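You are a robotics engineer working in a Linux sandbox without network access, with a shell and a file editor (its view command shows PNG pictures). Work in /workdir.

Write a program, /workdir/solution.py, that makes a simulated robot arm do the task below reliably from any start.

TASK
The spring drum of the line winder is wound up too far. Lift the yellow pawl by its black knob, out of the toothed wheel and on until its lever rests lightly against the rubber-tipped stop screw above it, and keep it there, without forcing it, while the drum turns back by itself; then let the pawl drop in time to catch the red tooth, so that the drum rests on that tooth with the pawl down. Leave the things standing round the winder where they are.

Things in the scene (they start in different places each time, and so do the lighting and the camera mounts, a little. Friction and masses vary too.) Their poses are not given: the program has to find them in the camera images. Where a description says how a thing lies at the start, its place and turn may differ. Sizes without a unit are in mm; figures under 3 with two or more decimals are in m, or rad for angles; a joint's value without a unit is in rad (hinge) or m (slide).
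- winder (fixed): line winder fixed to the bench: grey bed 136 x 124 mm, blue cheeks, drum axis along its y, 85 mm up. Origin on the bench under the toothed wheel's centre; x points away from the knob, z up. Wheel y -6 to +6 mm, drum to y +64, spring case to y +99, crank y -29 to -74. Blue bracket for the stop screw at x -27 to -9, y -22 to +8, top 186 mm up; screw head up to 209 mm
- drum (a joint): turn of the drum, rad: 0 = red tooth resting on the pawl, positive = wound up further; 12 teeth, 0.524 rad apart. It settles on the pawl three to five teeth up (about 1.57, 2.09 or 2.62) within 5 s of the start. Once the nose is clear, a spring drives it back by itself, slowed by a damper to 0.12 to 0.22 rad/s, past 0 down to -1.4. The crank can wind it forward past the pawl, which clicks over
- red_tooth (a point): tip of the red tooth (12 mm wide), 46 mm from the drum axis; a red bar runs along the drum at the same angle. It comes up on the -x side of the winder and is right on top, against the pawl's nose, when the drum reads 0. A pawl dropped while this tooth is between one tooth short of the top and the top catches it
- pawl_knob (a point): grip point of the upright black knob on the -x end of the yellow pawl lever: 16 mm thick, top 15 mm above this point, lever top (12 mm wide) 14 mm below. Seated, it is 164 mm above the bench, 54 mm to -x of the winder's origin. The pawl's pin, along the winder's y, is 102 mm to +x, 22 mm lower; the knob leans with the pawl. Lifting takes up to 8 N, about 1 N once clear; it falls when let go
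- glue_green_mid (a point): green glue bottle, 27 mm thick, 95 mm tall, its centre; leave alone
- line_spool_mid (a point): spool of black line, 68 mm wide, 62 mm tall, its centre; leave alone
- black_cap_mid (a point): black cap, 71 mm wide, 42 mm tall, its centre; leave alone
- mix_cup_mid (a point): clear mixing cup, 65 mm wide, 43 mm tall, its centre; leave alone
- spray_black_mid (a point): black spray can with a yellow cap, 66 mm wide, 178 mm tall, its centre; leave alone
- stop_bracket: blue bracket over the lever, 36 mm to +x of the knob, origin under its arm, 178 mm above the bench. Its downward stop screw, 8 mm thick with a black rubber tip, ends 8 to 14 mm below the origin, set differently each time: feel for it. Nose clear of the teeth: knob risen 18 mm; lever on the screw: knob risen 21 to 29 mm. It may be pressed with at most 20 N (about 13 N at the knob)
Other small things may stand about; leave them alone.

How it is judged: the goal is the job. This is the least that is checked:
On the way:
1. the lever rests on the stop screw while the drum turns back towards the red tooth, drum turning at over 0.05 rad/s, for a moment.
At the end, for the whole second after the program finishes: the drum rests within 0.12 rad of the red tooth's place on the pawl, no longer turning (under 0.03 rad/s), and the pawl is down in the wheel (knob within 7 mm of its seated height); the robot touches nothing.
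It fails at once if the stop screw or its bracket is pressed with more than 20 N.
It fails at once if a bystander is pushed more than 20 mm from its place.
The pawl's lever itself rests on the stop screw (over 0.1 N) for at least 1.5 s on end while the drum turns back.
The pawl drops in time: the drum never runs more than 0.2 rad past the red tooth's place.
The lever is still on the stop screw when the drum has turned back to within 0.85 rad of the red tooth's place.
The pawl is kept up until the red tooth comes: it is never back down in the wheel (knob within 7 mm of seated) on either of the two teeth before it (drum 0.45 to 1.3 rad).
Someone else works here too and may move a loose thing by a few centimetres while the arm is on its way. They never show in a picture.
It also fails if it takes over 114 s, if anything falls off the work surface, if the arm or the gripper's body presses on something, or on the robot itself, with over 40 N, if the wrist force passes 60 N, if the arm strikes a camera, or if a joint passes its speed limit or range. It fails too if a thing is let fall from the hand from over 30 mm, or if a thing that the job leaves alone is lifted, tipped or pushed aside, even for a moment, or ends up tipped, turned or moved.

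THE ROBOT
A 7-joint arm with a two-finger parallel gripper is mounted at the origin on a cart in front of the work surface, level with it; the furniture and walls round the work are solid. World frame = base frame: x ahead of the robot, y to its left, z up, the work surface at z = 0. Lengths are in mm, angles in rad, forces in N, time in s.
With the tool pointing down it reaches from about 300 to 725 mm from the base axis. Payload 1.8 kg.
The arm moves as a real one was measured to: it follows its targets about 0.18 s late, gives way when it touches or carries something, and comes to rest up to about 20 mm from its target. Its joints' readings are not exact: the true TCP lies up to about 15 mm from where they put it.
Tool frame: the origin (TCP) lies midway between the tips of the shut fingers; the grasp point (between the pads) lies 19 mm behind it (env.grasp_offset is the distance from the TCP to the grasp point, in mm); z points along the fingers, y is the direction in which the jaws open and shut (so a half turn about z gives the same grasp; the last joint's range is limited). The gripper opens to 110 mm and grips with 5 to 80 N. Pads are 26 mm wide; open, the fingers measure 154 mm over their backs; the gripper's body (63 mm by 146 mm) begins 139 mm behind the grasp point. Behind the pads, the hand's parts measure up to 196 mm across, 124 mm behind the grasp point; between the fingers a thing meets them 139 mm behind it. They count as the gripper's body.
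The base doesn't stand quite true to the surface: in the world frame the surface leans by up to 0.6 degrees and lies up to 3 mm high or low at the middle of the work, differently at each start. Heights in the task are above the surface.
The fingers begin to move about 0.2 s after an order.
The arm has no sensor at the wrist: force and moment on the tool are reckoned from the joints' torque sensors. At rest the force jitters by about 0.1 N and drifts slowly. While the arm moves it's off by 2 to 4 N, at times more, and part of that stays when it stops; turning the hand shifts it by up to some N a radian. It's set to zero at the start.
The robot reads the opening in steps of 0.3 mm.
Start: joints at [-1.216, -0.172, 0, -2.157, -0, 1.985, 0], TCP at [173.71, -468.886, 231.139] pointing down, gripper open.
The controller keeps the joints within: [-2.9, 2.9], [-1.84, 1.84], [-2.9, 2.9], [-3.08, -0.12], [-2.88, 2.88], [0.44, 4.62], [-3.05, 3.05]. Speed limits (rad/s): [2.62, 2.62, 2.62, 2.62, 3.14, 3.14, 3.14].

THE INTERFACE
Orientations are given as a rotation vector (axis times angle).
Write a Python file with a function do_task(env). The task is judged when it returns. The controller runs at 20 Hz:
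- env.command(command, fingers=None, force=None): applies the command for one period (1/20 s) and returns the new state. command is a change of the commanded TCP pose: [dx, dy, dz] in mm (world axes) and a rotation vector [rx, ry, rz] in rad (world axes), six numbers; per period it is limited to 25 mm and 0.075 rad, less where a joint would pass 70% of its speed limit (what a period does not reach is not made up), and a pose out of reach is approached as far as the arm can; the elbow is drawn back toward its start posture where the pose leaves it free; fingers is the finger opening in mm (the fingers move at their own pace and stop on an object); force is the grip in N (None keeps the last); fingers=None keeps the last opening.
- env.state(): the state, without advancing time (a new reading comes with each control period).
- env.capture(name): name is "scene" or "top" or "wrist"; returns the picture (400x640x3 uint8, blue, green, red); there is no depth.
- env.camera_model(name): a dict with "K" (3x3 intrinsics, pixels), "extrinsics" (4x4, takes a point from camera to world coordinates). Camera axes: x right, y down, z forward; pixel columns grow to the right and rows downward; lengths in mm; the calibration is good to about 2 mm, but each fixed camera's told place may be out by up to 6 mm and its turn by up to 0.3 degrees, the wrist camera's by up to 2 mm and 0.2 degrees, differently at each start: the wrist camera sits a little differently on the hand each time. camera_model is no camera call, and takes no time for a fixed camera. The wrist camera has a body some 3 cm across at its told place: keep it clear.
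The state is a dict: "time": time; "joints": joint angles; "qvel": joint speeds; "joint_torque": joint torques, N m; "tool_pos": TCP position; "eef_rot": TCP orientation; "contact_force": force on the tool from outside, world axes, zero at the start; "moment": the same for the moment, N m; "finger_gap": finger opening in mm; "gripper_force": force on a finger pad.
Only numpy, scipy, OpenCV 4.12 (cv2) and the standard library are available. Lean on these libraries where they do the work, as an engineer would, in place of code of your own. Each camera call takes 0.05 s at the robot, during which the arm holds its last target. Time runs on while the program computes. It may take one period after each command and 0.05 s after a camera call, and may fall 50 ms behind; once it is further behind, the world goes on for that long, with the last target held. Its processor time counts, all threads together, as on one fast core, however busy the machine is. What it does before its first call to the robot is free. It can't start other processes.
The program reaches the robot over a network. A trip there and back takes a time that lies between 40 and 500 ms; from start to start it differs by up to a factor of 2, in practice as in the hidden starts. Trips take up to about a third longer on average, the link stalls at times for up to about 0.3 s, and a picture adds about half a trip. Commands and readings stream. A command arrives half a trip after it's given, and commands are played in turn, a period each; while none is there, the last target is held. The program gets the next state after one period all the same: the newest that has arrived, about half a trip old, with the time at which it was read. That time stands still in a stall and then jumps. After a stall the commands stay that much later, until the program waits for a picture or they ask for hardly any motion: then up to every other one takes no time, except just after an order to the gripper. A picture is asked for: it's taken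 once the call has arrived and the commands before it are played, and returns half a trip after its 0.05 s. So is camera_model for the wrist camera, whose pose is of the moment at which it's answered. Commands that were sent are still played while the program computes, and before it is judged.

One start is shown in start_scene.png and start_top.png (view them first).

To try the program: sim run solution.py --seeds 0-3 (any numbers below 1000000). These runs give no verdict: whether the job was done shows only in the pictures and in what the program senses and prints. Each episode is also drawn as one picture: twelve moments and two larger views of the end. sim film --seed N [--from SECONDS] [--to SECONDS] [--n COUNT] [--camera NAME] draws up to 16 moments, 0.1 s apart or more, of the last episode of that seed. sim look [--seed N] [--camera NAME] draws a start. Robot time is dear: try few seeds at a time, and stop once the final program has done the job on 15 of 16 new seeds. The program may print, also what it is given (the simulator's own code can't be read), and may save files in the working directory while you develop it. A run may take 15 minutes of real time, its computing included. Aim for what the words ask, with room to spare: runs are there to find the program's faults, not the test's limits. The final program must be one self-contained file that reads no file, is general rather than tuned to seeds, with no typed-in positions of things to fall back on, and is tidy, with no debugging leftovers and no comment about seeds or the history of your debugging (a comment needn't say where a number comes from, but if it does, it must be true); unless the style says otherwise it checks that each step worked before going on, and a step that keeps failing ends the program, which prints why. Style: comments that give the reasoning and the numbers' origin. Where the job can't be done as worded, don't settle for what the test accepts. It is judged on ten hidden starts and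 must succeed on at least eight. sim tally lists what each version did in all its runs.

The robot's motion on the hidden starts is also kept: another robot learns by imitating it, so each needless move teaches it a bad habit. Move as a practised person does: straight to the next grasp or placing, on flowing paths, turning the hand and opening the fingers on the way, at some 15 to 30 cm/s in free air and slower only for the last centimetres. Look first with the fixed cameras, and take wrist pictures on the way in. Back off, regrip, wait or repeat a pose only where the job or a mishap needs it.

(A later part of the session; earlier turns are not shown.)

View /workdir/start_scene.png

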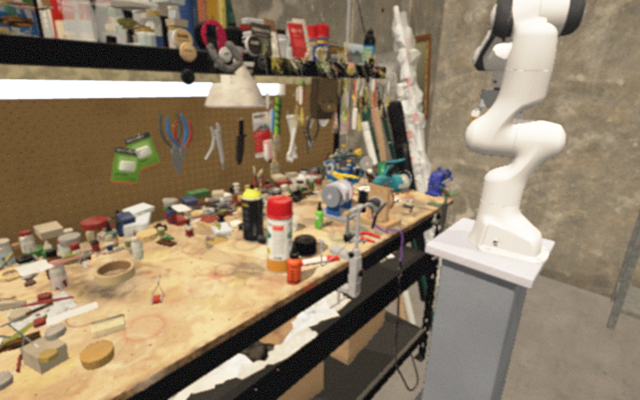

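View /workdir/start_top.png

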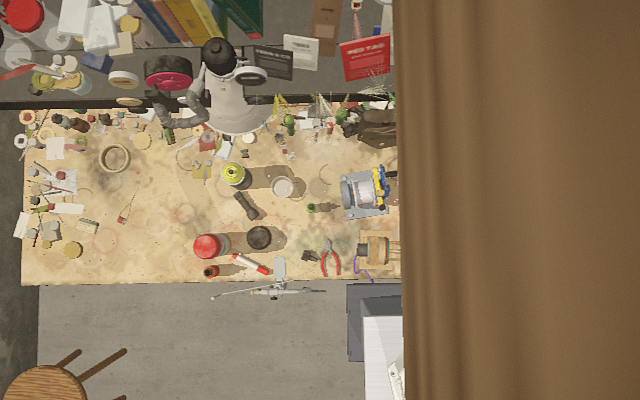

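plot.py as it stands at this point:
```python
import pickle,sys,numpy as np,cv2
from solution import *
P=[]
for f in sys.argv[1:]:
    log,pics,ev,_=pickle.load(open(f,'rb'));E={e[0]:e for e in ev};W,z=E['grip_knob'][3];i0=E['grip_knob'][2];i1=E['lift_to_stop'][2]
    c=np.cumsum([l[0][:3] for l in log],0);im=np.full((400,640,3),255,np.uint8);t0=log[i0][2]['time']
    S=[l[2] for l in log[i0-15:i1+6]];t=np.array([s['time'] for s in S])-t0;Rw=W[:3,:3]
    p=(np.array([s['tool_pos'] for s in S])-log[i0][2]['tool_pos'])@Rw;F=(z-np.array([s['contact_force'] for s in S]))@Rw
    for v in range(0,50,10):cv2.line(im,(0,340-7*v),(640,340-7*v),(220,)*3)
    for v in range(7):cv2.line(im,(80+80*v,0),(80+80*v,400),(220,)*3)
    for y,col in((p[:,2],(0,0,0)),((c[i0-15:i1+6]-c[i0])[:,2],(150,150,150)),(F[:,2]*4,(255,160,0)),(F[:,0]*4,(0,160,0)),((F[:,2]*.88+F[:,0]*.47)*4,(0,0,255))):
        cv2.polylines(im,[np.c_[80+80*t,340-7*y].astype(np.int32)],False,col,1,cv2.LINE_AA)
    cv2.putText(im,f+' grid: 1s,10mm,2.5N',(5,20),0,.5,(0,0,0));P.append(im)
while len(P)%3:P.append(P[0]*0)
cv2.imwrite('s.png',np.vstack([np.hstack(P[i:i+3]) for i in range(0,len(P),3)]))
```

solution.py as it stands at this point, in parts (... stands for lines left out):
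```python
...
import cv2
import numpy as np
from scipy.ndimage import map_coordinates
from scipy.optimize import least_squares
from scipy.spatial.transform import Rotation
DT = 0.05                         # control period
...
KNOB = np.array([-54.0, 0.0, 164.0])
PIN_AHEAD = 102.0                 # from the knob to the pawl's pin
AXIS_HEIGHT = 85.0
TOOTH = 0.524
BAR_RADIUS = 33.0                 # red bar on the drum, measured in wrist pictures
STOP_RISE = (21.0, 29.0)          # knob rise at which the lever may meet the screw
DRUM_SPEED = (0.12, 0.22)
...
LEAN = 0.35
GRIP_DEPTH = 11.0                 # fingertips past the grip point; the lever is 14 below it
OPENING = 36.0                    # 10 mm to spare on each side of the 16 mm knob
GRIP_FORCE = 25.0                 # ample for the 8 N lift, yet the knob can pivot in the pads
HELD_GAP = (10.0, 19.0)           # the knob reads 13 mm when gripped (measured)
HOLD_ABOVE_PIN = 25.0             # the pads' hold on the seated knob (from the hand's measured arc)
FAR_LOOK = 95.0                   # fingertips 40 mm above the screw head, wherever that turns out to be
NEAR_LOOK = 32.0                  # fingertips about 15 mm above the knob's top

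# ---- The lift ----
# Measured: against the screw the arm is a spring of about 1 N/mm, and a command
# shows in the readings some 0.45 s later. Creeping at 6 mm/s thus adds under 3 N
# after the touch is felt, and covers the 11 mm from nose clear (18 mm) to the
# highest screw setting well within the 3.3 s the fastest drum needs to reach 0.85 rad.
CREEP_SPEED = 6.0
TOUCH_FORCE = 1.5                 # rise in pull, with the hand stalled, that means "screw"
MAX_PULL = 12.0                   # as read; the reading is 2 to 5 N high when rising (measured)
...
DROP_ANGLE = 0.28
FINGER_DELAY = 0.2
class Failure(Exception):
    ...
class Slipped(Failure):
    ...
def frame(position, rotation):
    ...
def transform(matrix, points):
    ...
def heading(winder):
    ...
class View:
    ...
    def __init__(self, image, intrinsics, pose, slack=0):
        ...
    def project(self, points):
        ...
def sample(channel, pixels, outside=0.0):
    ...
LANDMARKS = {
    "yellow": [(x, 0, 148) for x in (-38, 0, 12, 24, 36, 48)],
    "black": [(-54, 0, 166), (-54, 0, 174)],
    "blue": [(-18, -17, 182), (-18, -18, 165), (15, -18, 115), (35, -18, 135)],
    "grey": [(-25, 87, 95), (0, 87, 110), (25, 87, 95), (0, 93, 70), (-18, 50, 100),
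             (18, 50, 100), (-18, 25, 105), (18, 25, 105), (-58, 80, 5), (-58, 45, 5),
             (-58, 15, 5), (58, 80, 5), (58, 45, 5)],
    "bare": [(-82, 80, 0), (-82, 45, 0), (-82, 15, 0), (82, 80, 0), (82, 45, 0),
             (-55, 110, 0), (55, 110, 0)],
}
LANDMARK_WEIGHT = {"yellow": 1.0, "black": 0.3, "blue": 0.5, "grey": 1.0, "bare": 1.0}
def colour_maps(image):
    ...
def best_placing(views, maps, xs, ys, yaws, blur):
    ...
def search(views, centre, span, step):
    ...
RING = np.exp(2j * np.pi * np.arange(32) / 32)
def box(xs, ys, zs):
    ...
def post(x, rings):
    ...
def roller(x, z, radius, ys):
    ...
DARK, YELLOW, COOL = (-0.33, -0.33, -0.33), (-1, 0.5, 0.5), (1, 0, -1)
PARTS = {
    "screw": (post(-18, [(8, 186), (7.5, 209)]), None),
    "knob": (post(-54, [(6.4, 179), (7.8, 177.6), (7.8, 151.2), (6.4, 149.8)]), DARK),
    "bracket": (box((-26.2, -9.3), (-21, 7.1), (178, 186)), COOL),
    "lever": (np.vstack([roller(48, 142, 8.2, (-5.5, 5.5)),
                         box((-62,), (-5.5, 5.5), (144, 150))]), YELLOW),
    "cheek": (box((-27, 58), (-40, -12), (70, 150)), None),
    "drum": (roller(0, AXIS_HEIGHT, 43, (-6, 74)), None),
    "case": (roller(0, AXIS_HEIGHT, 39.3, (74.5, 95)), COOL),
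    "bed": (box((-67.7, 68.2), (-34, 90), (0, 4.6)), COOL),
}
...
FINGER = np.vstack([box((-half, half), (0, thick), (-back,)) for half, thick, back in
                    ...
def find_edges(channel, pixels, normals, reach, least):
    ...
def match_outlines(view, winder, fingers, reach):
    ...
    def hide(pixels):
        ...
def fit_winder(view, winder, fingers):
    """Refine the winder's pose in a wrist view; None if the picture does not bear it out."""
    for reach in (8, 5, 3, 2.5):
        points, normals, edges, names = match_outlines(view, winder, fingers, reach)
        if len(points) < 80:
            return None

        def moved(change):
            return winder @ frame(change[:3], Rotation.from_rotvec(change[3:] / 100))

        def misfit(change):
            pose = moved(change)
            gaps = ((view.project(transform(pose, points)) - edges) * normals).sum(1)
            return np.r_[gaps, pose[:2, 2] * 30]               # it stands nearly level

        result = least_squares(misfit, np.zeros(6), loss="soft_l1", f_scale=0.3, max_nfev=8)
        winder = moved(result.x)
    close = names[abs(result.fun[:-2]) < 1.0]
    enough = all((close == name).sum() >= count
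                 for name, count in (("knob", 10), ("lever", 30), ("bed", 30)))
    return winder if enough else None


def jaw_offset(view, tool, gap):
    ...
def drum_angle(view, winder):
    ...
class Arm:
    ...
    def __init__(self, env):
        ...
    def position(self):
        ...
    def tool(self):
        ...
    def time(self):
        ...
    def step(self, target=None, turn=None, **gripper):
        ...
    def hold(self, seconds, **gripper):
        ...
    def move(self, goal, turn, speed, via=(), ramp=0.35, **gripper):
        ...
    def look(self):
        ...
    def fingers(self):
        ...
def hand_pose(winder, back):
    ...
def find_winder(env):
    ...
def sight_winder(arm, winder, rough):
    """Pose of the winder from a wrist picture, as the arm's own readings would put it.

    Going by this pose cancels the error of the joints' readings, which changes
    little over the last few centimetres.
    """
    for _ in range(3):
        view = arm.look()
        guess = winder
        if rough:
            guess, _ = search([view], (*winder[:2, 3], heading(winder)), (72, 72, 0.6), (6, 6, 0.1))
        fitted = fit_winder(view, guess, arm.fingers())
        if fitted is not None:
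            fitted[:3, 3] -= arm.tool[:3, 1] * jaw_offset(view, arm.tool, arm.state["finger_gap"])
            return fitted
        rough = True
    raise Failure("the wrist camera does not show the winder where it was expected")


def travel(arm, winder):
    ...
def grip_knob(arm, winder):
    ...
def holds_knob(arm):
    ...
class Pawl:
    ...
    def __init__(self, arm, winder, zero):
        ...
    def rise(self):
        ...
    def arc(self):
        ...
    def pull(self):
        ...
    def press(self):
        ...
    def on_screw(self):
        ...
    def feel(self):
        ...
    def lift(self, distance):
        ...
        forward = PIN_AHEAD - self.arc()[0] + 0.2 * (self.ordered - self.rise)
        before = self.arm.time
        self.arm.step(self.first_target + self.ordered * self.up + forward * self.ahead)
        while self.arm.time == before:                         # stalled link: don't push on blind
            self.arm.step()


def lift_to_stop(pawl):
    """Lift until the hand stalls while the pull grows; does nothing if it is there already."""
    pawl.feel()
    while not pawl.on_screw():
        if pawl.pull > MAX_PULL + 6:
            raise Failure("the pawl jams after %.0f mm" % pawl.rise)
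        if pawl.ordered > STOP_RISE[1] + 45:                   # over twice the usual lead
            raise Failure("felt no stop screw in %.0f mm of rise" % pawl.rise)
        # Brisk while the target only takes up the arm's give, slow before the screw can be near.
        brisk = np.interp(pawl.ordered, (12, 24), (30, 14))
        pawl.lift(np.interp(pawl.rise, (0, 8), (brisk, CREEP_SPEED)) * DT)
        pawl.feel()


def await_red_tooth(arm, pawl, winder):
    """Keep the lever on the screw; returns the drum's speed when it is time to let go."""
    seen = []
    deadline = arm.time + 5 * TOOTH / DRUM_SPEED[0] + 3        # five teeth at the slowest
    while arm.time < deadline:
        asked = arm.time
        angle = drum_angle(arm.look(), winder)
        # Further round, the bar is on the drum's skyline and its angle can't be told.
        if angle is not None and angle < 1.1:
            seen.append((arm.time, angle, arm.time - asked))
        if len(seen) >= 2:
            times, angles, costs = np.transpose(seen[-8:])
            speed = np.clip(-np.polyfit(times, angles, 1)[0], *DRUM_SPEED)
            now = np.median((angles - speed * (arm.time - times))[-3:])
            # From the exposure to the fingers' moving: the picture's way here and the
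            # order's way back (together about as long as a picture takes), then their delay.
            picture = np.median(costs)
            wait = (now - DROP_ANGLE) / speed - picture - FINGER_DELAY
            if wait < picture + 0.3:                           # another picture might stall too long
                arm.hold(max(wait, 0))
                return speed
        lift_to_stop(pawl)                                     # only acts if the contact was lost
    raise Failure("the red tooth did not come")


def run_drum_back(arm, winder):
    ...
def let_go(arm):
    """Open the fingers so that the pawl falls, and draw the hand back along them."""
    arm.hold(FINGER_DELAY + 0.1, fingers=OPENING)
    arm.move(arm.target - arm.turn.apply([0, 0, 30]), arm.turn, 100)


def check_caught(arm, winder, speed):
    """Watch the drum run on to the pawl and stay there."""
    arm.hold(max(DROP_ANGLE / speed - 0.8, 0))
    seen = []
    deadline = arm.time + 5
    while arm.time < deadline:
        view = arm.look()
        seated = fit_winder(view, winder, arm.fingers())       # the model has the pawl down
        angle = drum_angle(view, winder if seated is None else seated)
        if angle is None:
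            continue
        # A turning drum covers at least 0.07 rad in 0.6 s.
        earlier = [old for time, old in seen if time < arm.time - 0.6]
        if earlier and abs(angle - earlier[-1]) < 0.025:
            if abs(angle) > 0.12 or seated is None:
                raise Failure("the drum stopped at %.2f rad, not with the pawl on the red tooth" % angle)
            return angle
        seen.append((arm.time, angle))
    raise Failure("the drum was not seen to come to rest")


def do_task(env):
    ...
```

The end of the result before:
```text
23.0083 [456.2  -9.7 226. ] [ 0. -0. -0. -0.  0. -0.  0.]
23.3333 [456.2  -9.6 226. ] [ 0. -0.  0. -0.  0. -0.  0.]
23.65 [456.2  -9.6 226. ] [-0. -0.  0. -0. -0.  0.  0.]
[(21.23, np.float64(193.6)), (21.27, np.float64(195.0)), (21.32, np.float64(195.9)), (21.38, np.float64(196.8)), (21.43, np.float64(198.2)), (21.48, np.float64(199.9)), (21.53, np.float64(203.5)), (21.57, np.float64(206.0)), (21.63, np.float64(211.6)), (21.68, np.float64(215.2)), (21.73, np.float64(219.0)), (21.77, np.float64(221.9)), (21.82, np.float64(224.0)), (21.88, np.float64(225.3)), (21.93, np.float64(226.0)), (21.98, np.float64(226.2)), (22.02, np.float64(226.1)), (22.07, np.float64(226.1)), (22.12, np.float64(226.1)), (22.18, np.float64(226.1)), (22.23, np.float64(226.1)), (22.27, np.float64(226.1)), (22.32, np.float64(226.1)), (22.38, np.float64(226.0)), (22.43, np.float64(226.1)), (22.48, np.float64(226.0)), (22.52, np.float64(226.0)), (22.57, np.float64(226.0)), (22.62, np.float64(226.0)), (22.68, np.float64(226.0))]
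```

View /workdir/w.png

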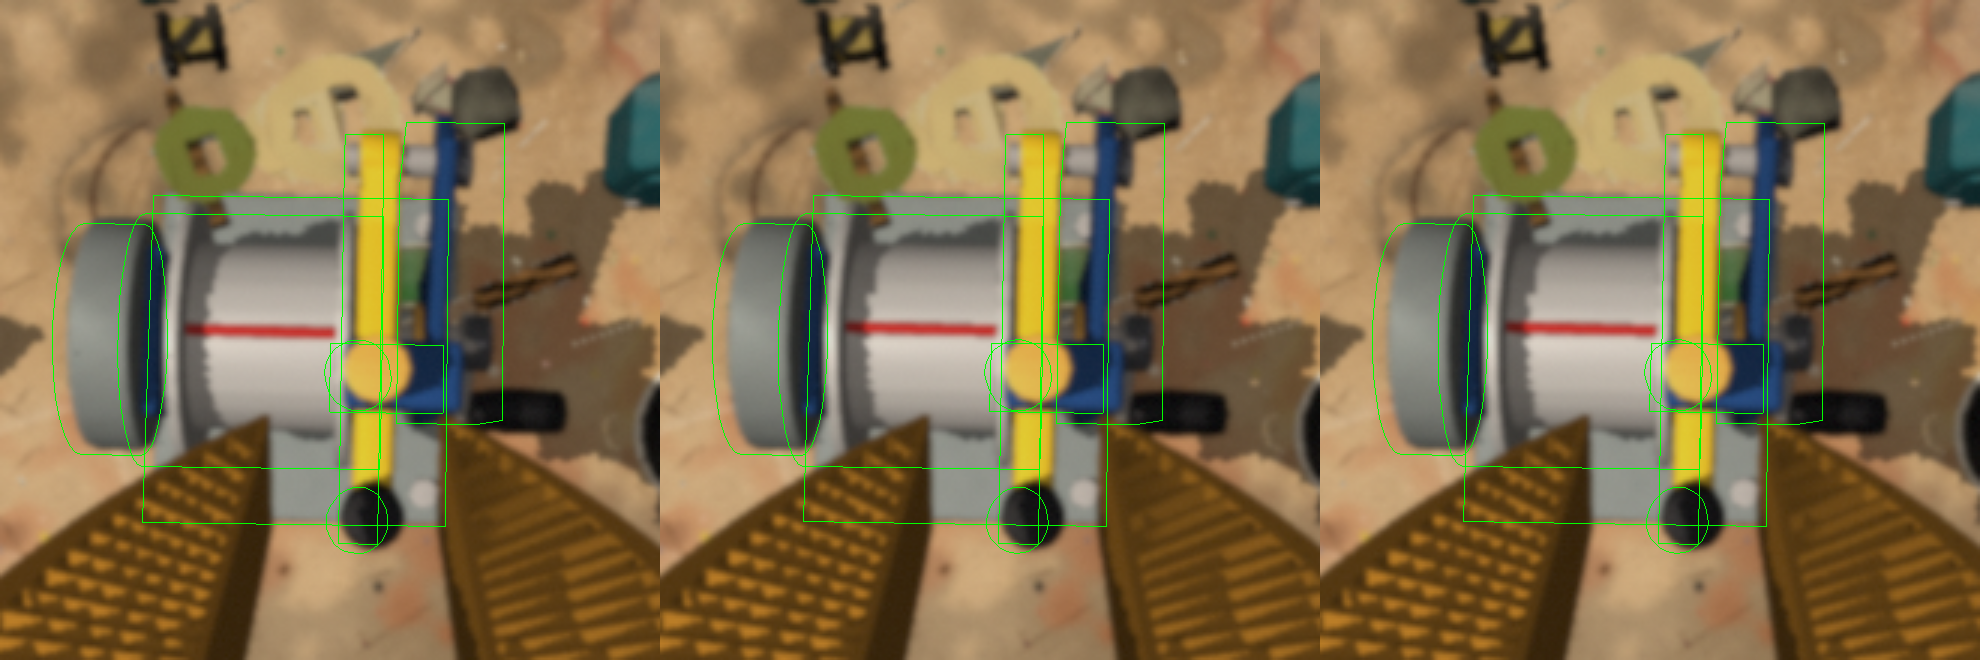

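```bash
cd /workdir; python3 - <<'E'
s=open('solution.py').read()
def rep(a,b):
    global s
    assert a in s,a
    s=s.replace(a,b)
rep('''(("knob", 10), ("lever", 30), ("bed", 30)))''','''(("knob", 10), ("lever", 30), ("case", 15), ("bed", 10)))''')
rep('''        view = arm.look()
        guess = winder
''','''        view = arm.look()
        arm.mount[1, 3] -= jaw_offset(view, arm.tool, arm.state["finger_gap"])
        view = View(view.image, arm.intrinsics, arm.tool @ arm.mount)
        guess = winder
''')
rep('''            fitted[:3, 3] -= arm.tool[:3, 1] * jaw_offset(view, arm.tool, arm.state["finger_gap"])
''','')
rep('NEAR_LOOK = 32.0                  # fingertips about 15 mm above','NEAR_LOOK = 38.0                  # fingertips about 20 mm above')
rep('''    arm.hold(FINGER_DELAY + 0.1, fingers=OPENING)
''','''    arm.hold(FINGER_DELAY, fingers=OPENING)                    # the arm's own lag covers their parting
''')
rep("for reach in (8, 5, 3, 2.5):","for reach in (9, 6, 3, 2.5):                               # px searched each way")
open('solution.py','w').write(s)
E
cat solution.py hook.py > dev.py; sim run dev.py --seeds 6-11
```

```text
seed 6: ran (21.92 s)
  peaks (forces smoothed over 0.04 s; joint_speed as a share of its limit): {'wrist_N': 7.86, 'joint_speed': 0.28}
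  printed:
    0.64 find_winder [460.6  80.1 164. ] yaw -0.150 tilt [ 0. -0.]
    3.86 jaw_offset 2.2
    3.86 sight_winder [460.6  73.9 167.8] yaw -0.093 tilt [ 1.4 15.1]
    5.11 jaw_offset 0.2
    5.11 sight_winder [458.9  72.9 172.1] yaw -0.089 tilt [-4.2 11.5]
    6.66 grip_knob tcp err [-0.3  0.6  0.3] gap 13.0 dF [ 0.5  0.2 -2.8]
    11.06 lift rise 27.7 ordered 45.8 pull 6.6 press 1.9; since 17mm 1.45 s
    17.51 await_red_tooth rise 27.8 ordered 45.8 pull 7.3
    lever held on the screw: knob risen 27.8 mm, pressed with about 2.6 N; drum at 0.14 rad/s
    done: pawl down, drum at rest at 0.013 rad
    11.4:1.18 11.6:1.15 11.9:1.12 12.2:1.09 12.5:1.05 12.8:1.01 13.0:0.98 13.3:0.94 13.6:0.90 13.9:0.86 14.2:0.82 14.5:0.78 14.7:0.74 15.0:0.70 15.3:0.66 15.6:0.62 15.9:0.58 16.2:0.54 16.4:0.50 16.7:0.46 17.0:0.42 19.9:0.03 20.1:0.01 20.5:0.01 fitfail []
    data/r_385969.pk
seed 7: ran (23.16 s)
  peaks (forces smoothed over 0.04 s; joint_speed as a share of its limit): {'wrist_N': 9.21, 'joint_speed': 0.3}
  printed:
    0.76 find_winder [480.4 244.  164. ] yaw -0.300 tilt [ 0. -0.]
    4.55 jaw_offset 1.4
    4.55 sight_winder [488.2 239.7 167.3] yaw -0.211 tilt [-12.4   2.3]
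    5.78 jaw_offset 0.1
    5.78 sight_winder [485.6 237.4 169.1] yaw -0.206 tilt [-15.9   1.2]
    7.38 grip_knob tcp err [ 0.  -1.   1.3] gap 13.2 dF [-0.1 -0.1 -0.9]
    12.18 lift rise 25.5 ordered 47.8 pull 7.7 press 1.6; since 17mm 1.55 s
    18.40 await_red_tooth rise 25.6 ordered 47.8 pull 9.0
    lever held on the screw: knob risen 25.6 mm, pressed with about 2.9 N; drum at 0.14 rad/s
    done: pawl down, drum at rest at 0.010 rad
    12.8:1.09 13.1:1.06 13.4:1.03 13.7:0.99 14.1:0.95 14.4:0.90 14.7:0.86 15.1:0.81 15.4:0.77 15.7:0.72 16.0:0.68 16.4:0.63 16.7:0.59 17.0:0.54 17.4:0.49 17.7:0.45 18.0:0.41 20.8:0.05 21.1:0.01 21.4:0.01 21.8:0.01 fitfail []
    data/r_266454.pk
seed 8: ran (22.35 s)
  peaks (forces smoothed over 0.04 s; joint_speed as a share of its limit): {'wrist_N': 7.94, 'joint_speed': 0.25}
  printed:
    0.61 find_winder [497.8  76.  164. ] yaw 0.263 tilt [0. 0.]
    3.99 jaw_offset 1.4
    3.99 sight_winder [497.9  75.6 163.4] yaw 0.237 tilt [-5.4 15.9]
    5.16 jaw_offset -0.1
    5.16 sight_winder [496.2  72.9 166.5] yaw 0.229 tilt [-7.7 17.4]
    6.66 grip_knob tcp err [-1.   1.3  1.3] gap 13.2 dF [-0.7 -1.  -1.4]
    11.01 lift rise 27.9 ordered 46.1 pull 7.0 press 1.6; since 17mm 1.25 s
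    17.60 await_red_tooth rise 28.0 ordered 46.1 pull 8.1
    lever held on the screw: knob risen 28.0 mm, pressed with about 2.7 N; drum at 0.14 rad/s
    done: pawl down, drum at rest at 0.013 rad
    11.3:1.20 11.5:1.18 11.8:1.16 12.1:1.12 12.3:1.10 12.6:1.07 12.8:1.03 13.1:0.99 13.4:0.96 13.6:0.92 13.9:0.89 14.1:0.85 14.4:0.82 14.7:0.78 14.9:0.74 15.2:0.70 15.5:0.67 15.7:0.63 16.0:0.59 16.2:0.55 16.5:0.52 16.8:0.48 17.0:0.44 17.3:0.41 19.9:0.06 20.2:0.02 20.5:0.01 20.7:0.01 21.0:0.01 fitfail []
    data/r_425590.pk
seed 9: ran (28.37 s, 0.07 s of it while the program computed)
  peaks (forces smoothed over 0.04 s; joint_speed as a share of its limit): {'wrist_N': 8.31, 'joint_speed': 0.28}
  printed:
    0.66 find_winder [481.3 128.9 164. ] yaw 0.113 tilt [0. 0.]
    4.05 jaw_offset 2.5
    4.05 sight_winder [486.9 120.  165.4] yaw 0.201 tilt [-4.5 21.8]
    5.25 jaw_offset 0.2
    5.25 sight_winder [484.7 118.6 166.6] yaw 0.202 tilt [-7.6 18.2]
    6.80 grip_knob tcp err [-0.7 -0.   1.8] gap 13.2 dF [ 0.6  0.6 -2.7]
    10.55 lift rise 24.5 ordered 42.7 pull 7.6 press 2.5; since 17mm 0.50 s
    23.46 await_red_tooth rise 24.6 ordered 42.7 pull 8.5
    lever held on the screw: knob risen 24.6 mm, pressed with about 3.4 N; drum at 0.14 rad/s
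    done: pawl down, drum at rest at 0.009 rad
    15.5:1.25 15.8:1.25 16.1:1.25 16.3:1.24 16.6:1.23 16.9:1.21 17.2:1.18 17.5:1.16 17.8:1.12 18.1:1.09 18.4:1.05 18.6:1.02 18.9:0.98 19.2:0.94 19.5:0.90 19.8:0.86 20.1:0.82 20.4:0.78 20.7:0.74 20.9:0.70 21.2:0.66 21.5:0.62 21.8:0.58 22.1:0.54 22.4:0.50 22.7:0.46 23.0:0.42 25.8:0.05 26.1:0.01 26.4:0.01 26.7:0.01 26.9:0.01 fitfail []
    data/r_793916.pk
seed 10: ran (26.0 s, 0.13 s of it while the program computed)
  peaks (forces smoothed over 0.04 s; joint_speed as a share of its limit): {'wrist_N': 8.91, 'joint_speed': 0.27}
  printed:
    0.91 find_winder [478.   80.9 164. ] yaw -0.338 tilt [ 0. -0.]
    4.31 jaw_offset 0.8
    4.35 sight_winder [484.7  71.3 164.9] yaw -0.272 tilt [-2.2 12.5]
    5.70 jaw_offset -0.0
    5.70 sight_winder [482.4  70.7 167.8] yaw -0.267 tilt [-6.   8.5]
    7.30 grip_knob tcp err [-0.1 -0.6  0.9] gap 13.2 dF [ 0.5  0.3 -1.1]
    11.90 lift rise 27.7 ordered 48.0 pull 7.3 press 1.8; since 17mm 1.51 s
    21.04 await_red_tooth rise 27.8 ordered 48.0 pull 8.3
    lever held on the screw: knob risen 27.8 mm, pressed with about 3.0 N; drum at 0.14 rad/s
    done: pawl down, drum at rest at 0.013 rad
    13.1:1.24 13.5:1.25 13.8:1.24 14.2:1.24 14.6:1.21 15.0:1.18 15.3:1.14 15.7:1.10 16.1:1.05 16.5:1.00 16.9:0.94 17.2:0.89 17.6:0.84 18.0:0.79 18.4:0.74 18.8:0.68 19.1:0.63 19.5:0.58 19.9:0.52 20.3:0.47 20.6:0.42 23.4:0.06 23.8:0.01 24.2:0.01 24.6:0.01 fitfail []
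    data/r_581096.pk
seed 11: ran (25.75 s)
  peaks (forces smoothed over 0.04 s; joint_speed as a share of its limit): {'wrist_N': 9.07, 'joint_speed': 0.3}
  printed:
    0.93 find_winder [440.5  60.6 164. ] yaw -0.412 tilt [ 0. -0.]
    4.14 jaw_offset 2.2
    4.14 sight_winder [449.7  58.  160.2] yaw -0.370 tilt [-7.1 22.3]
    5.49 jaw_offset 0.1
    5.49 sight_winder [447.8  58.5 163.9] yaw -0.371 tilt [-13.5  17.3]
    7.09 grip_knob tcp err [0.1 0.  1. ] gap 13.2 dF [-0.   0.5 -0.7]
    10.85 lift rise 22.7 ordered 42.6 pull 5.9 press 3.2; since 17mm 0.80 s
    20.72 await_red_tooth rise 22.8 ordered 42.6 pull 7.0
    lever held on the screw: knob risen 22.8 mm, pressed with about 4.3 N; drum at 0.14 rad/s
    done: pawl down, drum at rest at 0.013 rad
    12.8:1.22 13.2:1.23 13.6:1.22 14.0:1.22 14.4:1.19 14.8:1.15 15.2:1.12 15.6:1.07 15.9:1.02 16.3:0.97 16.7:0.92 17.1:0.87 17.5:0.81 17.9:0.76 18.3:0.70 18.7:0.65 19.1:0.59 19.5:0.53 19.9:0.48 20.3:0.43 23.2:0.05 23.6:0.01 23.9:0.01 24.3:0.01 fitfail []
    data/r_738474.pk
seed 6 drawn, picture: /workdir/pics/film_35_6.png
seed 7 drawn, picture: /workdir/pics/film_35_7.png
seed 8 drawn, picture: /workdir/pics/film_35_8.png
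seed 9 drawn, picture: /workdir/pics/film_35_9.png
seed 10 drawn, picture: /workdir/pics/film_35_10.png
seed 11 drawn, picture: /workdir/pics/film_35_11.png
6 run
```

```bash
cd /workdir; cat > off5.py <<'E'
import pickle,glob,numpy as np,cv2
im=np.full((400,1500,3),255,np.uint8)
for f in glob.glob('data/r_*.pk'):
    log,pics,ev,M=pickle.load(open(f,'rb'));E={e[0]:e for e in ev};i=E['await_red_tooth'][2]
    t=next(l[2]['time'] for l in log[i:] if l[2]['finger_gap']>16)
    A=np.array([(e[1],e[3]) for e in ev if e[0]=='drum_angle' and e[3] is not None and e[1]<t][-6:])
    print(f,'angle at release %.2f'%np.polyval(np.polyfit(A[:,0]-.12,A[:,1],1),t))
    T,k=np.unique([l[2]['time'] for l in log],return_index=True);P=np.array([l[2]['tool_pos'] for l in log])[k];v=np.linalg.norm(P[2:]-P[:-2],axis=1)/(T[2:]-T[:-2])
    cv2.polylines(im,[np.c_[T[1:-1]*55,390-v].astype(np.int32)],False,np.random.randint(0,200,3).tolist(),1,cv2.LINE_AA)
cv2.imwrite('s.png',im)
E
python3 off5.py; sim film --seed 7 --from 17.8 --to 21.5 --n 12 --camera wrist
```

View /workdir/s.png

View /workdir/pics/film_35_7.png

```text
data/r_425590.pk angle at release 0.26
data/r_581096.pk angle at release 0.28
data/r_266454.pk angle at release 0.27
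data/r_490443.pk angle at release 0.28
data/r_385969.pk angle at release 0.26
data/r_738474.pk angle at release 0.28
data/r_176273.pk angle at release 0.28
data/r_357392.pk angle at release 0.28
data/r_793916.pk angle at release 0.28
picture: /workdir/pics/part_0_7.png
```

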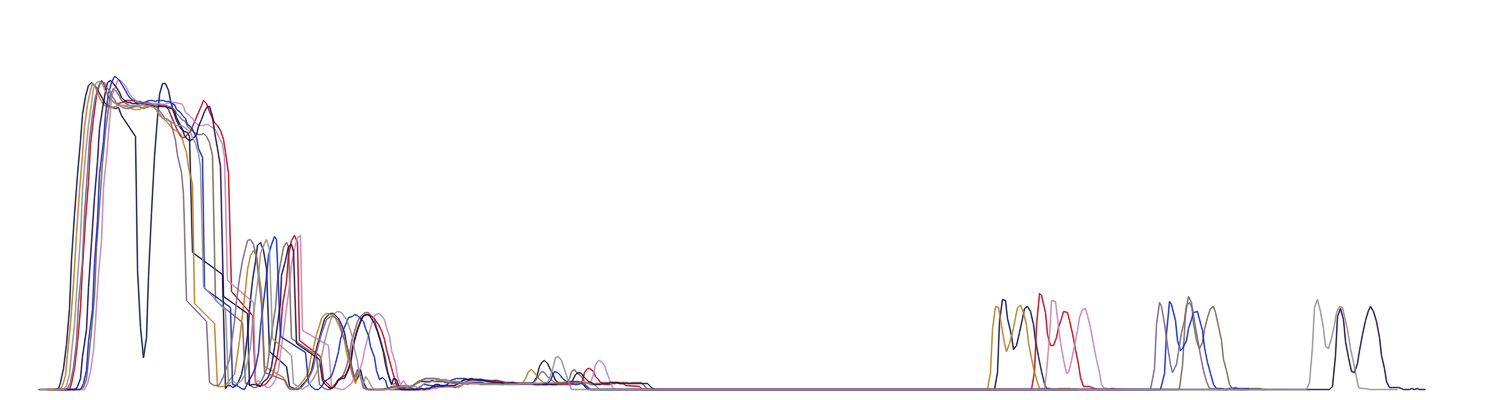

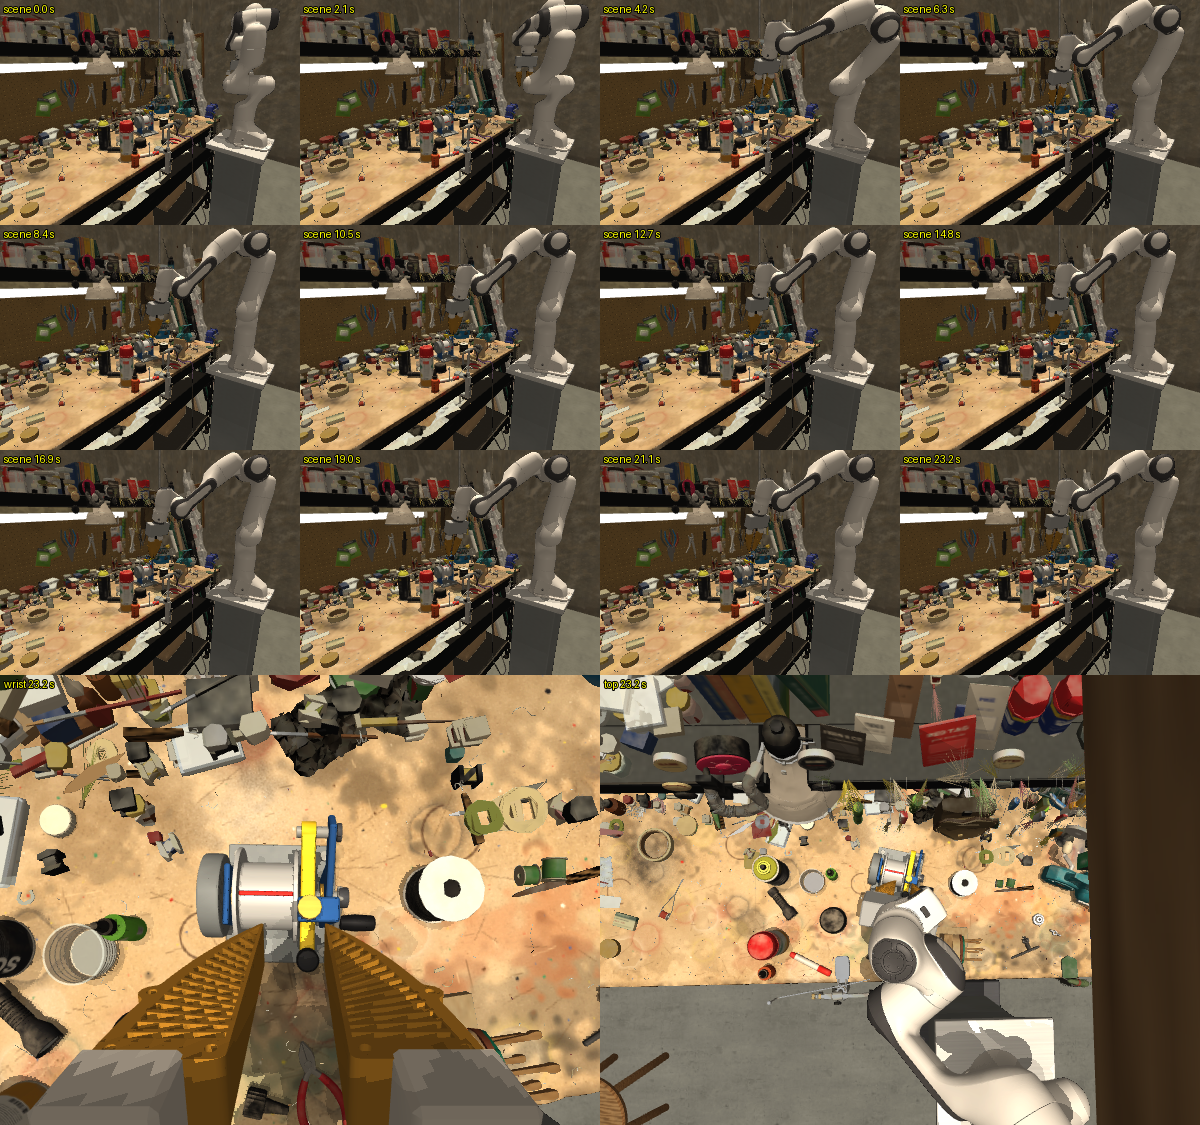

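```bash
cd /workdir; python3 -m pyflakes solution.py 2>/dev/null; sed -n 10,60p solution.py; sim run solution.py --seeds 100-107
```

```text
import cv2
import numpy as np
from scipy.ndimage import map_coordinates
from scipy.optimize import least_squares
from scipy.spatial.transform import Rotation

DT = 0.05                         # control period

# ---- The winder (from the task unless marked as measured) ----
KNOB = np.array([-54.0, 0.0, 164.0])
PIN_AHEAD = 102.0                 # from the knob to the pawl's pin
AXIS_HEIGHT = 85.0
TOOTH = 0.524
BAR_RADIUS = 33.0                 # red bar on the drum, measured in wrist pictures
STOP_RISE = (21.0, 29.0)          # knob rise at which the lever may meet the screw
DRUM_SPEED = (0.12, 0.22)

# ---- The grasp ----
# The wrist camera sits 84 mm ahead of the fingers and 219 mm up. With the hand
# upright it comes close to what hangs from the shelf; leaning back by 0.35 rad
# puts it above the fingertips, and leans the fingers away from the bracket.
LEAN = 0.35
GRIP_DEPTH = 11.0                 # fingertips past the grip point; the lever is 14 below it
OPENING = 36.0                    # 10 mm to spare on each side of the 16 mm knob
GRIP_FORCE = 25.0                 # ample for the 8 N lift, yet the knob can pivot in the pads
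HELD_GAP = (10.0, 19.0)           # the knob reads 13 mm when gripped (measured)
HOLD_ABOVE_PIN = 25.0             # the pads' hold on the seated knob (from the hand's measured arc)
FAR_LOOK = 95.0                   # fingertips 40 mm above the screw head, wherever that turns out to be
NEAR_LOOK = 38.0                  # fingertips about 20 mm above the knob's top

# ---- The lift ----
# Measured: against the screw the arm is a spring of about 1 N/mm, and a command
# shows in the readings some 0.45 s later. Creeping at 6 mm/s thus adds under 3 N
# after the touch is felt, and covers the 11 mm from nose clear (18 mm) to the
# highest screw setting well within the 3.3 s the fastest drum needs to reach 0.85 rad.
CREEP_SPEED = 6.0
TOUCH_FORCE = 1.5                 # rise in pull, with the hand stalled, that means "screw"
MAX_PULL = 12.0                   # as read; the reading is 2 to 5 N high when rising (measured)

# ---- The drop ----
# The pawl must land between 0.45 rad and 0. Aim a little early of the middle,
# as a stall of the link can only make it later.
DROP_ANGLE = 0.28
FINGER_DELAY = 0.2


class Failure(Exception):
    """A step did not work; the message says why."""


class Slipped(Failure):
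seed 100: ran (25.12 s)
  peaks (forces smoothed over 0.04 s; joint_speed as a share of its limit): {'wrist_N': 7.88, 'joint_speed': 0.28}
  printed:
    lever held on the screw: knob risen 26.1 mm, pressed with about 3.1 N; drum at 0.14 rad/s
    done: pawl down, drum at rest at 0.014 rad
seed 101: ran (26.11 s)
  peaks (forces smoothed over 0.04 s; joint_speed as a share of its limit): {'wrist_N': 8.01, 'joint_speed': 0.26}
  printed:
    lever held on the screw: knob risen 28.4 mm, pressed with about 3.3 N; drum at 0.14 rad/s
    done: pawl down, drum at rest at 0.011 rad
seed 102: ran (27.79 s)
  peaks (forces smoothed over 0.04 s; joint_speed as a share of its limit): {'wrist_N': 8.38, 'joint_speed': 0.29}
  printed:
    lever held on the screw: knob risen 28.6 mm, pressed with about 2.6 N; drum at 0.14 rad/s
    done: pawl down, drum at rest at 0.013 rad
seed 103: ran (24.91 s)
  peaks (forces smoothed over 0.04 s; joint_speed as a share of its limit): {'wrist_N': 7.74, 'joint_speed': 0.26}
  printed:
    lever held on the screw: knob risen 24.3 mm, pressed with about 3.4 N; drum at 0.14 rad/s
    done: pawl down, drum at rest at 0.012 rad
seed 104: ran (28.47 s)
  peaks (forces smoothed over 0.04 s; joint_speed as a share of its limit): {'wrist_N': 8.78, 'joint_speed': 0.3}
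  printed:
    lever held on the screw: knob risen 23.4 mm, pressed with about 4.0 N; drum at 0.14 rad/s
    done: pawl down, drum at rest at 0.012 rad
seed 105: ran (21.9 s, 0.05 s of it while the program computed)
  peaks (forces smoothed over 0.04 s; joint_speed as a share of its limit): {'wrist_N': 7.93, 'joint_speed': 0.28}
  printed:
    lever held on the screw: knob risen 24.2 mm, pressed with about 2.9 N; drum at 0.14 rad/s
    done: pawl down, drum at rest at 0.009 rad
seed 106: ran (28.61 s)
  peaks (forces smoothed over 0.04 s; joint_speed as a share of its limit): {'wrist_N': 8.55, 'joint_speed': 0.29}
  printed:
    lever held on the screw: knob risen 24.8 mm, pressed with about 3.8 N; drum at 0.14 rad/s
    done: pawl down, drum at rest at 0.011 rad
seed 107: ran (22.92 s)
  peaks (forces smoothed over 0.04 s; joint_speed as a share of its limit): {'wrist_N': 8.48, 'joint_speed': 0.27}
  printed:
    lever held on the screw: knob risen 27.2 mm, pressed with about 2.7 N; drum at 0.14 rad/s
    done: pawl down, drum at rest at 0.013 rad
seed 100 drawn, picture: /workdir/pics/film_43_100.png
seed 101 drawn, picture: /workdir/pics/film_43_101.png
seed 102 drawn, picture: /workdir/pics/film_43_102.png
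seed 103 drawn, picture: /workdir/pics/film_43_103.png
seed 104 drawn, picture: /workdir/pics/film_43_104.png
seed 105 drawn, picture: /workdir/pics/film_43_105.png
seed 106 drawn, picture: /workdir/pics/film_43_106.png
seed 107 drawn, picture: /workdir/pics/film_43_107.png
8 run
```

```bash
cd /workdir; sim run solution.py --seeds 108-115 | grep -v drawn; python3 -c "
import cv2,glob,numpy as np
L=[cv2.resize(cv2.imread(glob.glob(f'pics/film_*_{s}.png')[0])[675:,:600],(480,360)) for s in range(100,116)]
cv2.imwrite('w.png',np.vstack([np.hstack(L[i:i+4]) for i in range(0,16,4)]))"; sim tally | tail -20
```

View /workdir/w.png

```text
seed 108: ran (25.0 s)
  peaks (forces smoothed over 0.04 s; joint_speed as a share of its limit): {'wrist_N': 7.39, 'joint_speed': 0.29}
  printed:
    lever held on the screw: knob risen 29.0 mm, pressed with about 2.0 N; drum at 0.14 rad/s
    done: pawl down, drum at rest at 0.009 rad
seed 109: ran (25.29 s)
  peaks (forces smoothed over 0.04 s; joint_speed as a share of its limit): {'wrist_N': 9.03, 'joint_speed': 0.29}
  printed:
    lever held on the screw: knob risen 27.2 mm, pressed with about 1.7 N; drum at 0.14 rad/s
    done: pawl down, drum at rest at 0.011 rad
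seed 110: ran (21.92 s)
  peaks (forces smoothed over 0.04 s; joint_speed as a share of its limit): {'wrist_N': 8.22, 'joint_speed': 0.29}
  printed:
    lever held on the screw: knob risen 25.4 mm, pressed with about 3.7 N; drum at 0.14 rad/s
    done: pawl down, drum at rest at 0.011 rad
seed 111: ran (22.68 s)
  peaks (forces smoothed over 0.04 s; joint_speed as a share of its limit): {'wrist_N': 7.92, 'joint_speed': 0.29}
  printed:
    lever held on the screw: knob risen 28.2 mm, pressed with about 2.6 N; drum at 0.14 rad/s
    done: pawl down, drum at rest at 0.016 rad
seed 112: ran (27.47 s)
  peaks (forces smoothed over 0.04 s; joint_speed as a share of its limit): {'wrist_N': 7.93, 'joint_speed': 0.3}
  printed:
    lever held on the screw: knob risen 28.8 mm, pressed with about 2.5 N; drum at 0.14 rad/s
    done: pawl down, drum at rest at 0.012 rad
seed 113: ran (22.63 s)
  peaks (forces smoothed over 0.04 s; joint_speed as a share of its limit): {'wrist_N': 8.5, 'joint_speed': 0.27}
  printed:
    lever held on the screw: knob risen 23.9 mm, pressed with about 3.9 N; drum at 0.14 rad/s
    done: pawl down, drum at rest at 0.011 rad
seed 114: ran (25.42 s)
  peaks (forces smoothed over 0.04 s; joint_speed as a share of its limit): {'wrist_N': 9.17, 'joint_speed': 0.25}
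  printed:
    lever held on the screw: knob risen 24.4 mm, pressed with about 3.8 N; drum at 0.14 rad/s
    done: pawl down, drum at rest at 0.014 rad
seed 115: ran (26.42 s)
  peaks (forces smoothed over 0.04 s; joint_speed as a share of its limit): {'wrist_N': 8.86, 'joint_speed': 0.29}
  printed:
    lever held on the screw: knob risen 25.0 mm, pressed with about 3.6 N; drum at 0.14 rad/s
    done: pawl down, drum at rest at 0.011 rad
8 run
version 1, probe.py: 6 runs, on seeds 0-5; peak wrist force 0 N, highest fall 0 mm, largest shift of a thing to be left alone 0 mm
version 2, probe.py: 1 runs, on seeds 0; peak wrist force 4 N, highest fall 0 mm, largest shift of a thing to be left alone 0 mm
version 3, probe.py: 1 runs, on seeds 0; peak wrist force 9 N, highest fall 0 mm, largest shift of a thing to be left alone 0 mm
version 4, probe.py: 18 runs, on seeds 6-23; peak wrist force 0 N, highest fall 0 mm, largest shift of a thing to be left alone 0 mm
version 5, dev.py: 3 runs, on seeds 0-2; peak wrist force 9 N, highest fall 0 mm, largest shift of a thing to be left alone 0 mm
version 6, dev.py: 6 runs, on seeds 6-11; peak wrist force 9 N, highest fall 0 mm, largest shift of a thing to be left alone 0 mm
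version 7, solution.py as it stands: 16 runs, on seeds 100-115; peak wrist force 9 N, highest fall 0 mm, largest shift of a thing to be left alone 0 mm
```

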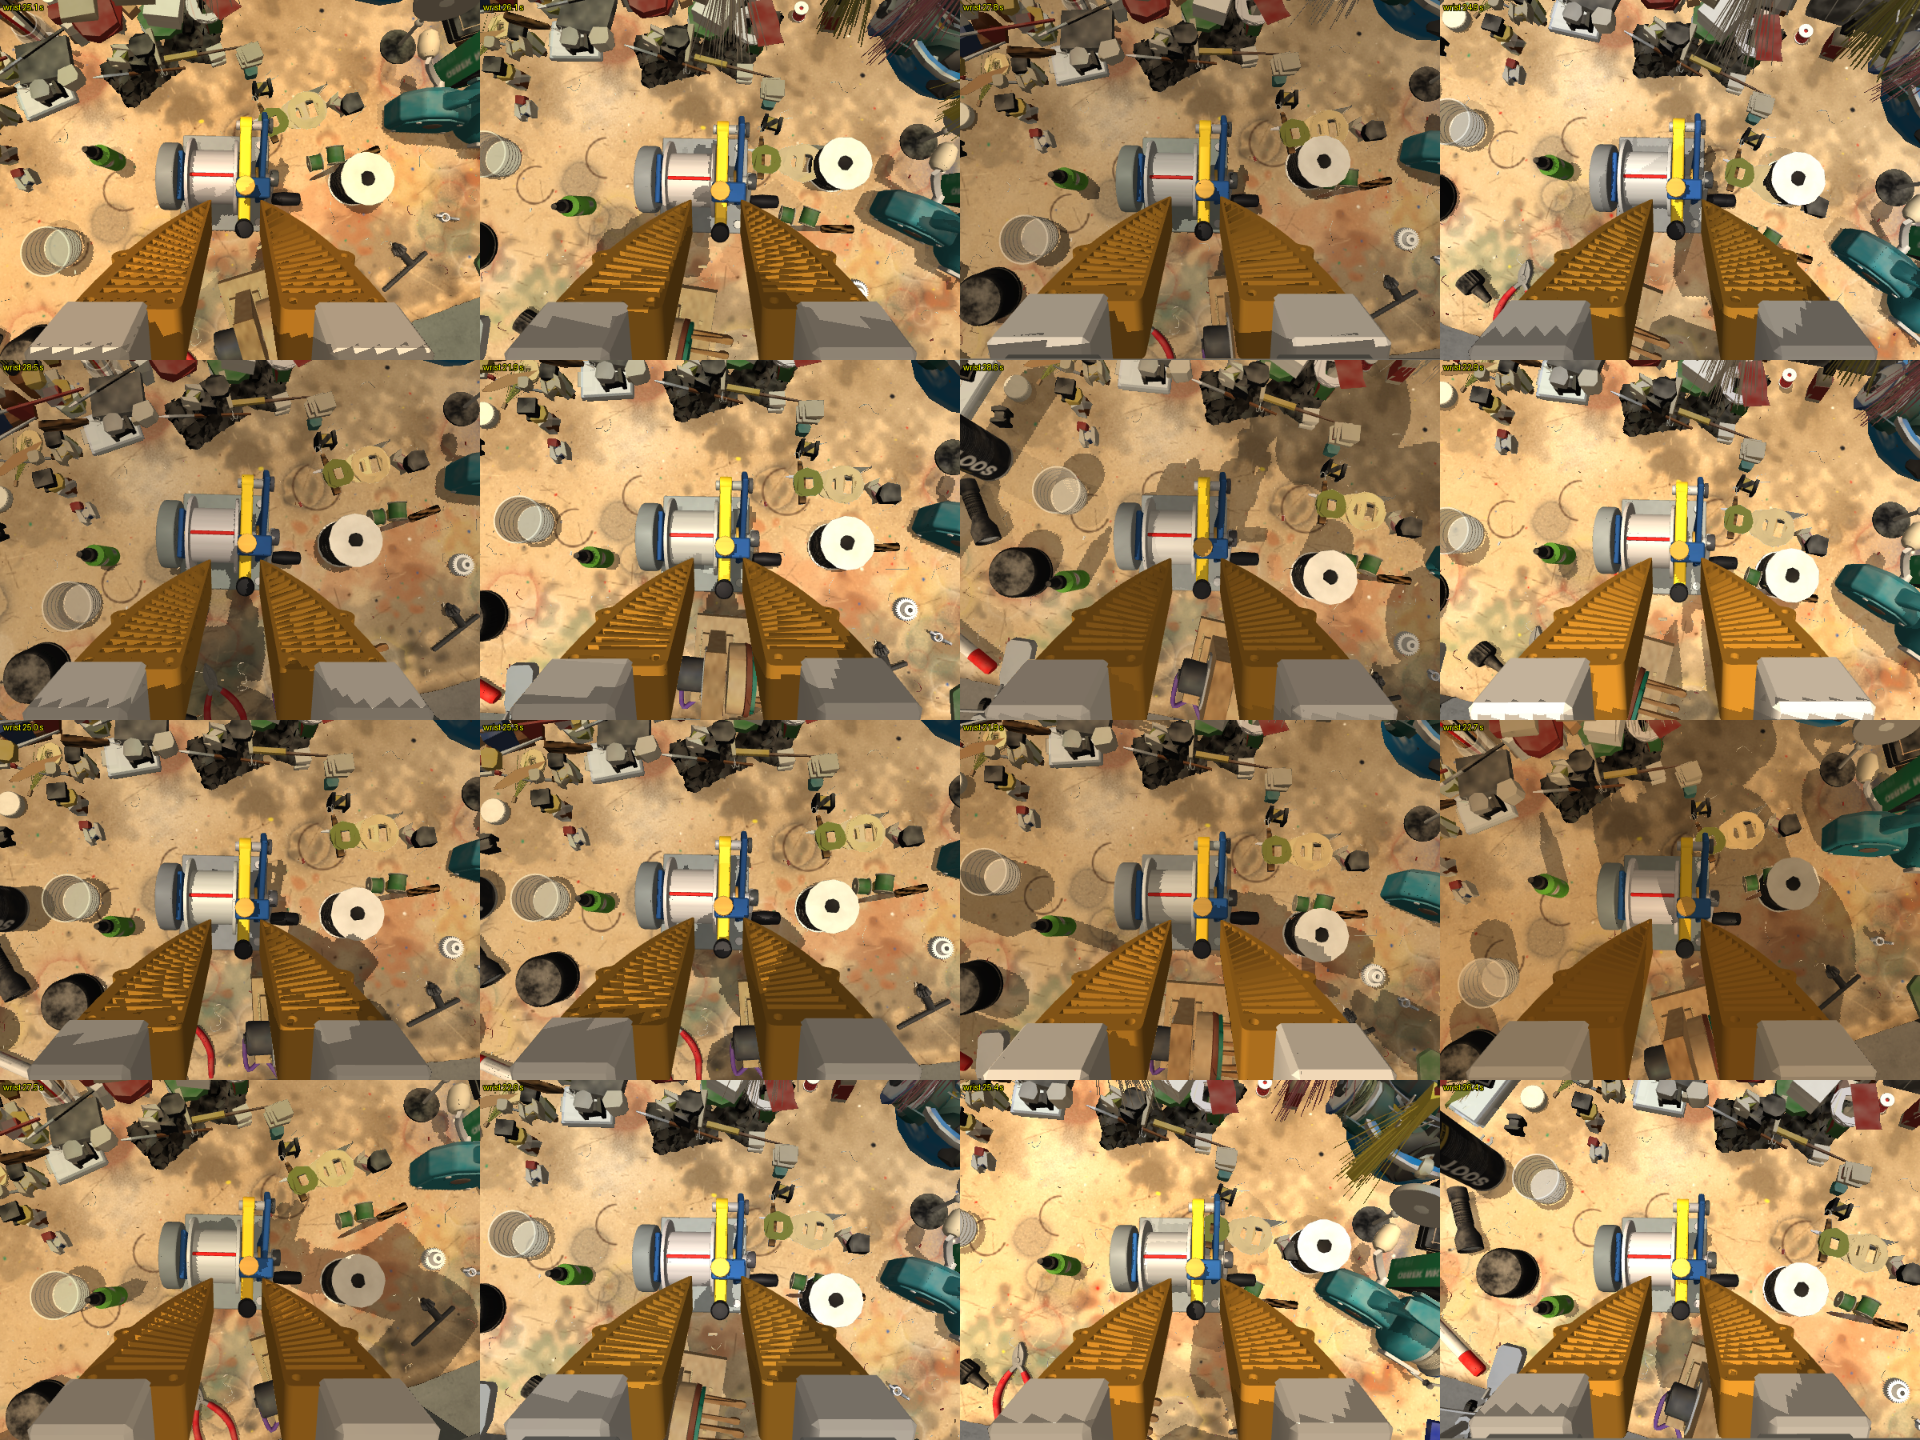

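```bash
cd /workdir; cat solution.py hook.py > dev.py; sim run dev.py --seeds 108-109 | tee o.txt | grep -E "seed|lift|await|lever|done"; sed -i 's/i1=E\[.lift_to_stop.\]\[2\]/i1=E["lift_to_stop"][2]/' plot.py; python3 plot.py $(grep -o 'data/r_.*pk' o.txt)
python3 - <<'E'
import pickle,re,numpy as np
for f in re.findall(r'data/r_\d+.pk',open('o.txt').read()):
    log,pics,ev,_=pickle.load(open(f,'rb'));E={e[0]:e for e in ev};W,z=E['grip_knob'][3];i=E['lift_to_stop'][2];p0=log[E['grip_knob'][2]][2]['tool_pos']
    S=[l[2] for l in log[i-14:i]]+[p[2] for p in pics if E['lift_to_stop'][1]<p[2]['time']<=E['await_red_tooth'][1]][::3]
    for s in S: print('%.2f'%s['time'],((s['tool_pos']-p0)@W[:3,:3]).round(2),((z-s['contact_force'])@W[:3,:3]).round(1))
    print()
E
```

```text
seed 108: ran (25.05 s, 0.05 s of it while the program computed)
    11.34 lift rise 28.9 ordered 46.5 pull 8.1 press 1.7; since 17mm 1.80 s
    20.31 await_red_tooth rise 29.0 ordered 46.5 pull 8.4
    lever held on the screw: knob risen 29.0 mm, pressed with about 2.0 N; drum at 0.14 rad/s
    done: pawl down, drum at rest at 0.009 rad
seed 109: ran (25.29 s)
    11.34 lift rise 27.1 ordered 44.8 pull 6.6 press 1.6; since 17mm 1.50 s
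    20.62 await_red_tooth rise 27.2 ordered 44.8 pull 6.8
    lever held on the screw: knob risen 27.2 mm, pressed with about 1.7 N; drum at 0.14 rad/s
    done: pawl down, drum at rest at 0.011 rad
seed 108 drawn, picture: /workdir/pics/film_53_108.png
seed 109 drawn, picture: /workdir/pics/film_53_109.png
10.69 [10.12 -0.68 26.07] [2.4 1.3 6.5]
10.74 [10.31 -0.68 26.4 ] [2.3 1.3 6.6]
10.79 [10.48 -0.7  26.73] [2.6 1.3 6.6]
10.84 [10.64 -0.71 27.02] [2.5 1.2 6.5]
10.89 [10.82 -0.73 27.34] [2.1 1.3 6.2]
10.93 [10.97 -0.72 27.62] [2.2 1.5 6.3]
10.99 [11.19 -0.74 28.  ] [1.7 1.4 6.4]
11.04 [11.36 -0.75 28.33] [1.8 1.3 6.3]
11.09 [11.55 -0.78 28.64] [1.7 0.9 6.4]
11.14 [11.66 -0.79 28.88] [0.8 0.4 8. ]
11.19 [11.68 -0.81 28.91] [0.8 0.2 8.3]
11.24 [11.68 -0.8  28.93] [ 0.6 -0.   8.6]
11.28 [11.69 -0.81 28.93] [ 0.4 -0.   8.9]
11.34 [11.69 -0.8  28.96] [ 0.3 -0.2  9.3]
11.62 [11.72 -0.81 29.02] [-0.2 -0.3 10. ]
12.40 [11.72 -0.82 29.02] [-0.1 -0.3 10. ]
13.18 [11.71 -0.82 29.01] [-0.1 -0.3 10. ]
13.94 [11.7  -0.82 29.  ] [-0.2 -0.1 10.1]
14.70 [11.71 -0.8  29.02] [-0.1 -0.2  9.9]
15.49 [11.71 -0.81 29.01] [-0.1 -0.2  9.9]
16.27 [11.71 -0.82 29.  ] [-0.1 -0.2  9.9]
17.07 [11.72 -0.82 29.01] [-0.1 -0.2  9.8]
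17.85 [11.72 -0.84 29.01] [-0.1 -0.3  9.8]
18.65 [11.71 -0.82 29.  ] [-0.  -0.2  9.8]
19.43 [11.71 -0.82 29.01] [-0.1 -0.3  9.8]

10.69 [ 9.24 -0.71 24.22] [-0.3 -1.7  6.1]
10.74 [ 9.4  -0.71 24.53] [-0.3 -1.6  6. ]
10.79 [ 9.56 -0.74 24.84] [-0.  -1.7  5.9]
10.84 [ 9.73 -0.73 25.17] [-0.2 -1.6  6. ]
10.89 [ 9.88 -0.75 25.47] [-0.3 -1.3  6.2]
10.94 [10.06 -0.76 25.79] [-0.3 -1.4  6.2]
10.99 [10.21 -0.77 26.08] [-0.3 -1.6  6. ]
11.04 [10.38 -0.79 26.38] [-0.2 -1.6  5.9]
11.09 [10.56 -0.8  26.7 ] [-0.4 -1.4  6. ]
11.14 [10.72 -0.82 27.01] [-0.6 -1.6  6.5]
11.19 [10.76 -0.84 27.12] [-1.5 -1.9  7.9]
11.24 [10.78 -0.84 27.15] [-1.7 -2.   8.3]
11.29 [10.79 -0.84 27.18] [-2.  -2.   8.7]
11.34 [10.81 -0.86 27.19] [-2.  -2.2  8.7]
11.75 [10.85 -0.86 27.27] [-2.3 -2.3  9.6]
12.68 [10.84 -0.85 27.26] [-2.5 -2.2  9.4]
13.60 [10.84 -0.86 27.26] [-2.4 -2.1  9.4]
14.52 [10.83 -0.87 27.24] [-2.6 -2.   9.3]
15.43 [10.84 -0.87 27.26] [-2.5 -2.   9.3]
16.34 [10.83 -0.88 27.23] [-2.6 -2.1  9.4]
17.25 [10.83 -0.86 27.24] [-2.6 -2.1  9.3]
18.15 [10.84 -0.88 27.25] [-2.5 -2.   9.3]
19.05 [10.83 -0.87 27.24] [-2.5 -1.9  9.2]
19.97 [10.84 -0.87 27.26] [-2.6 -2.1  9.3]
```

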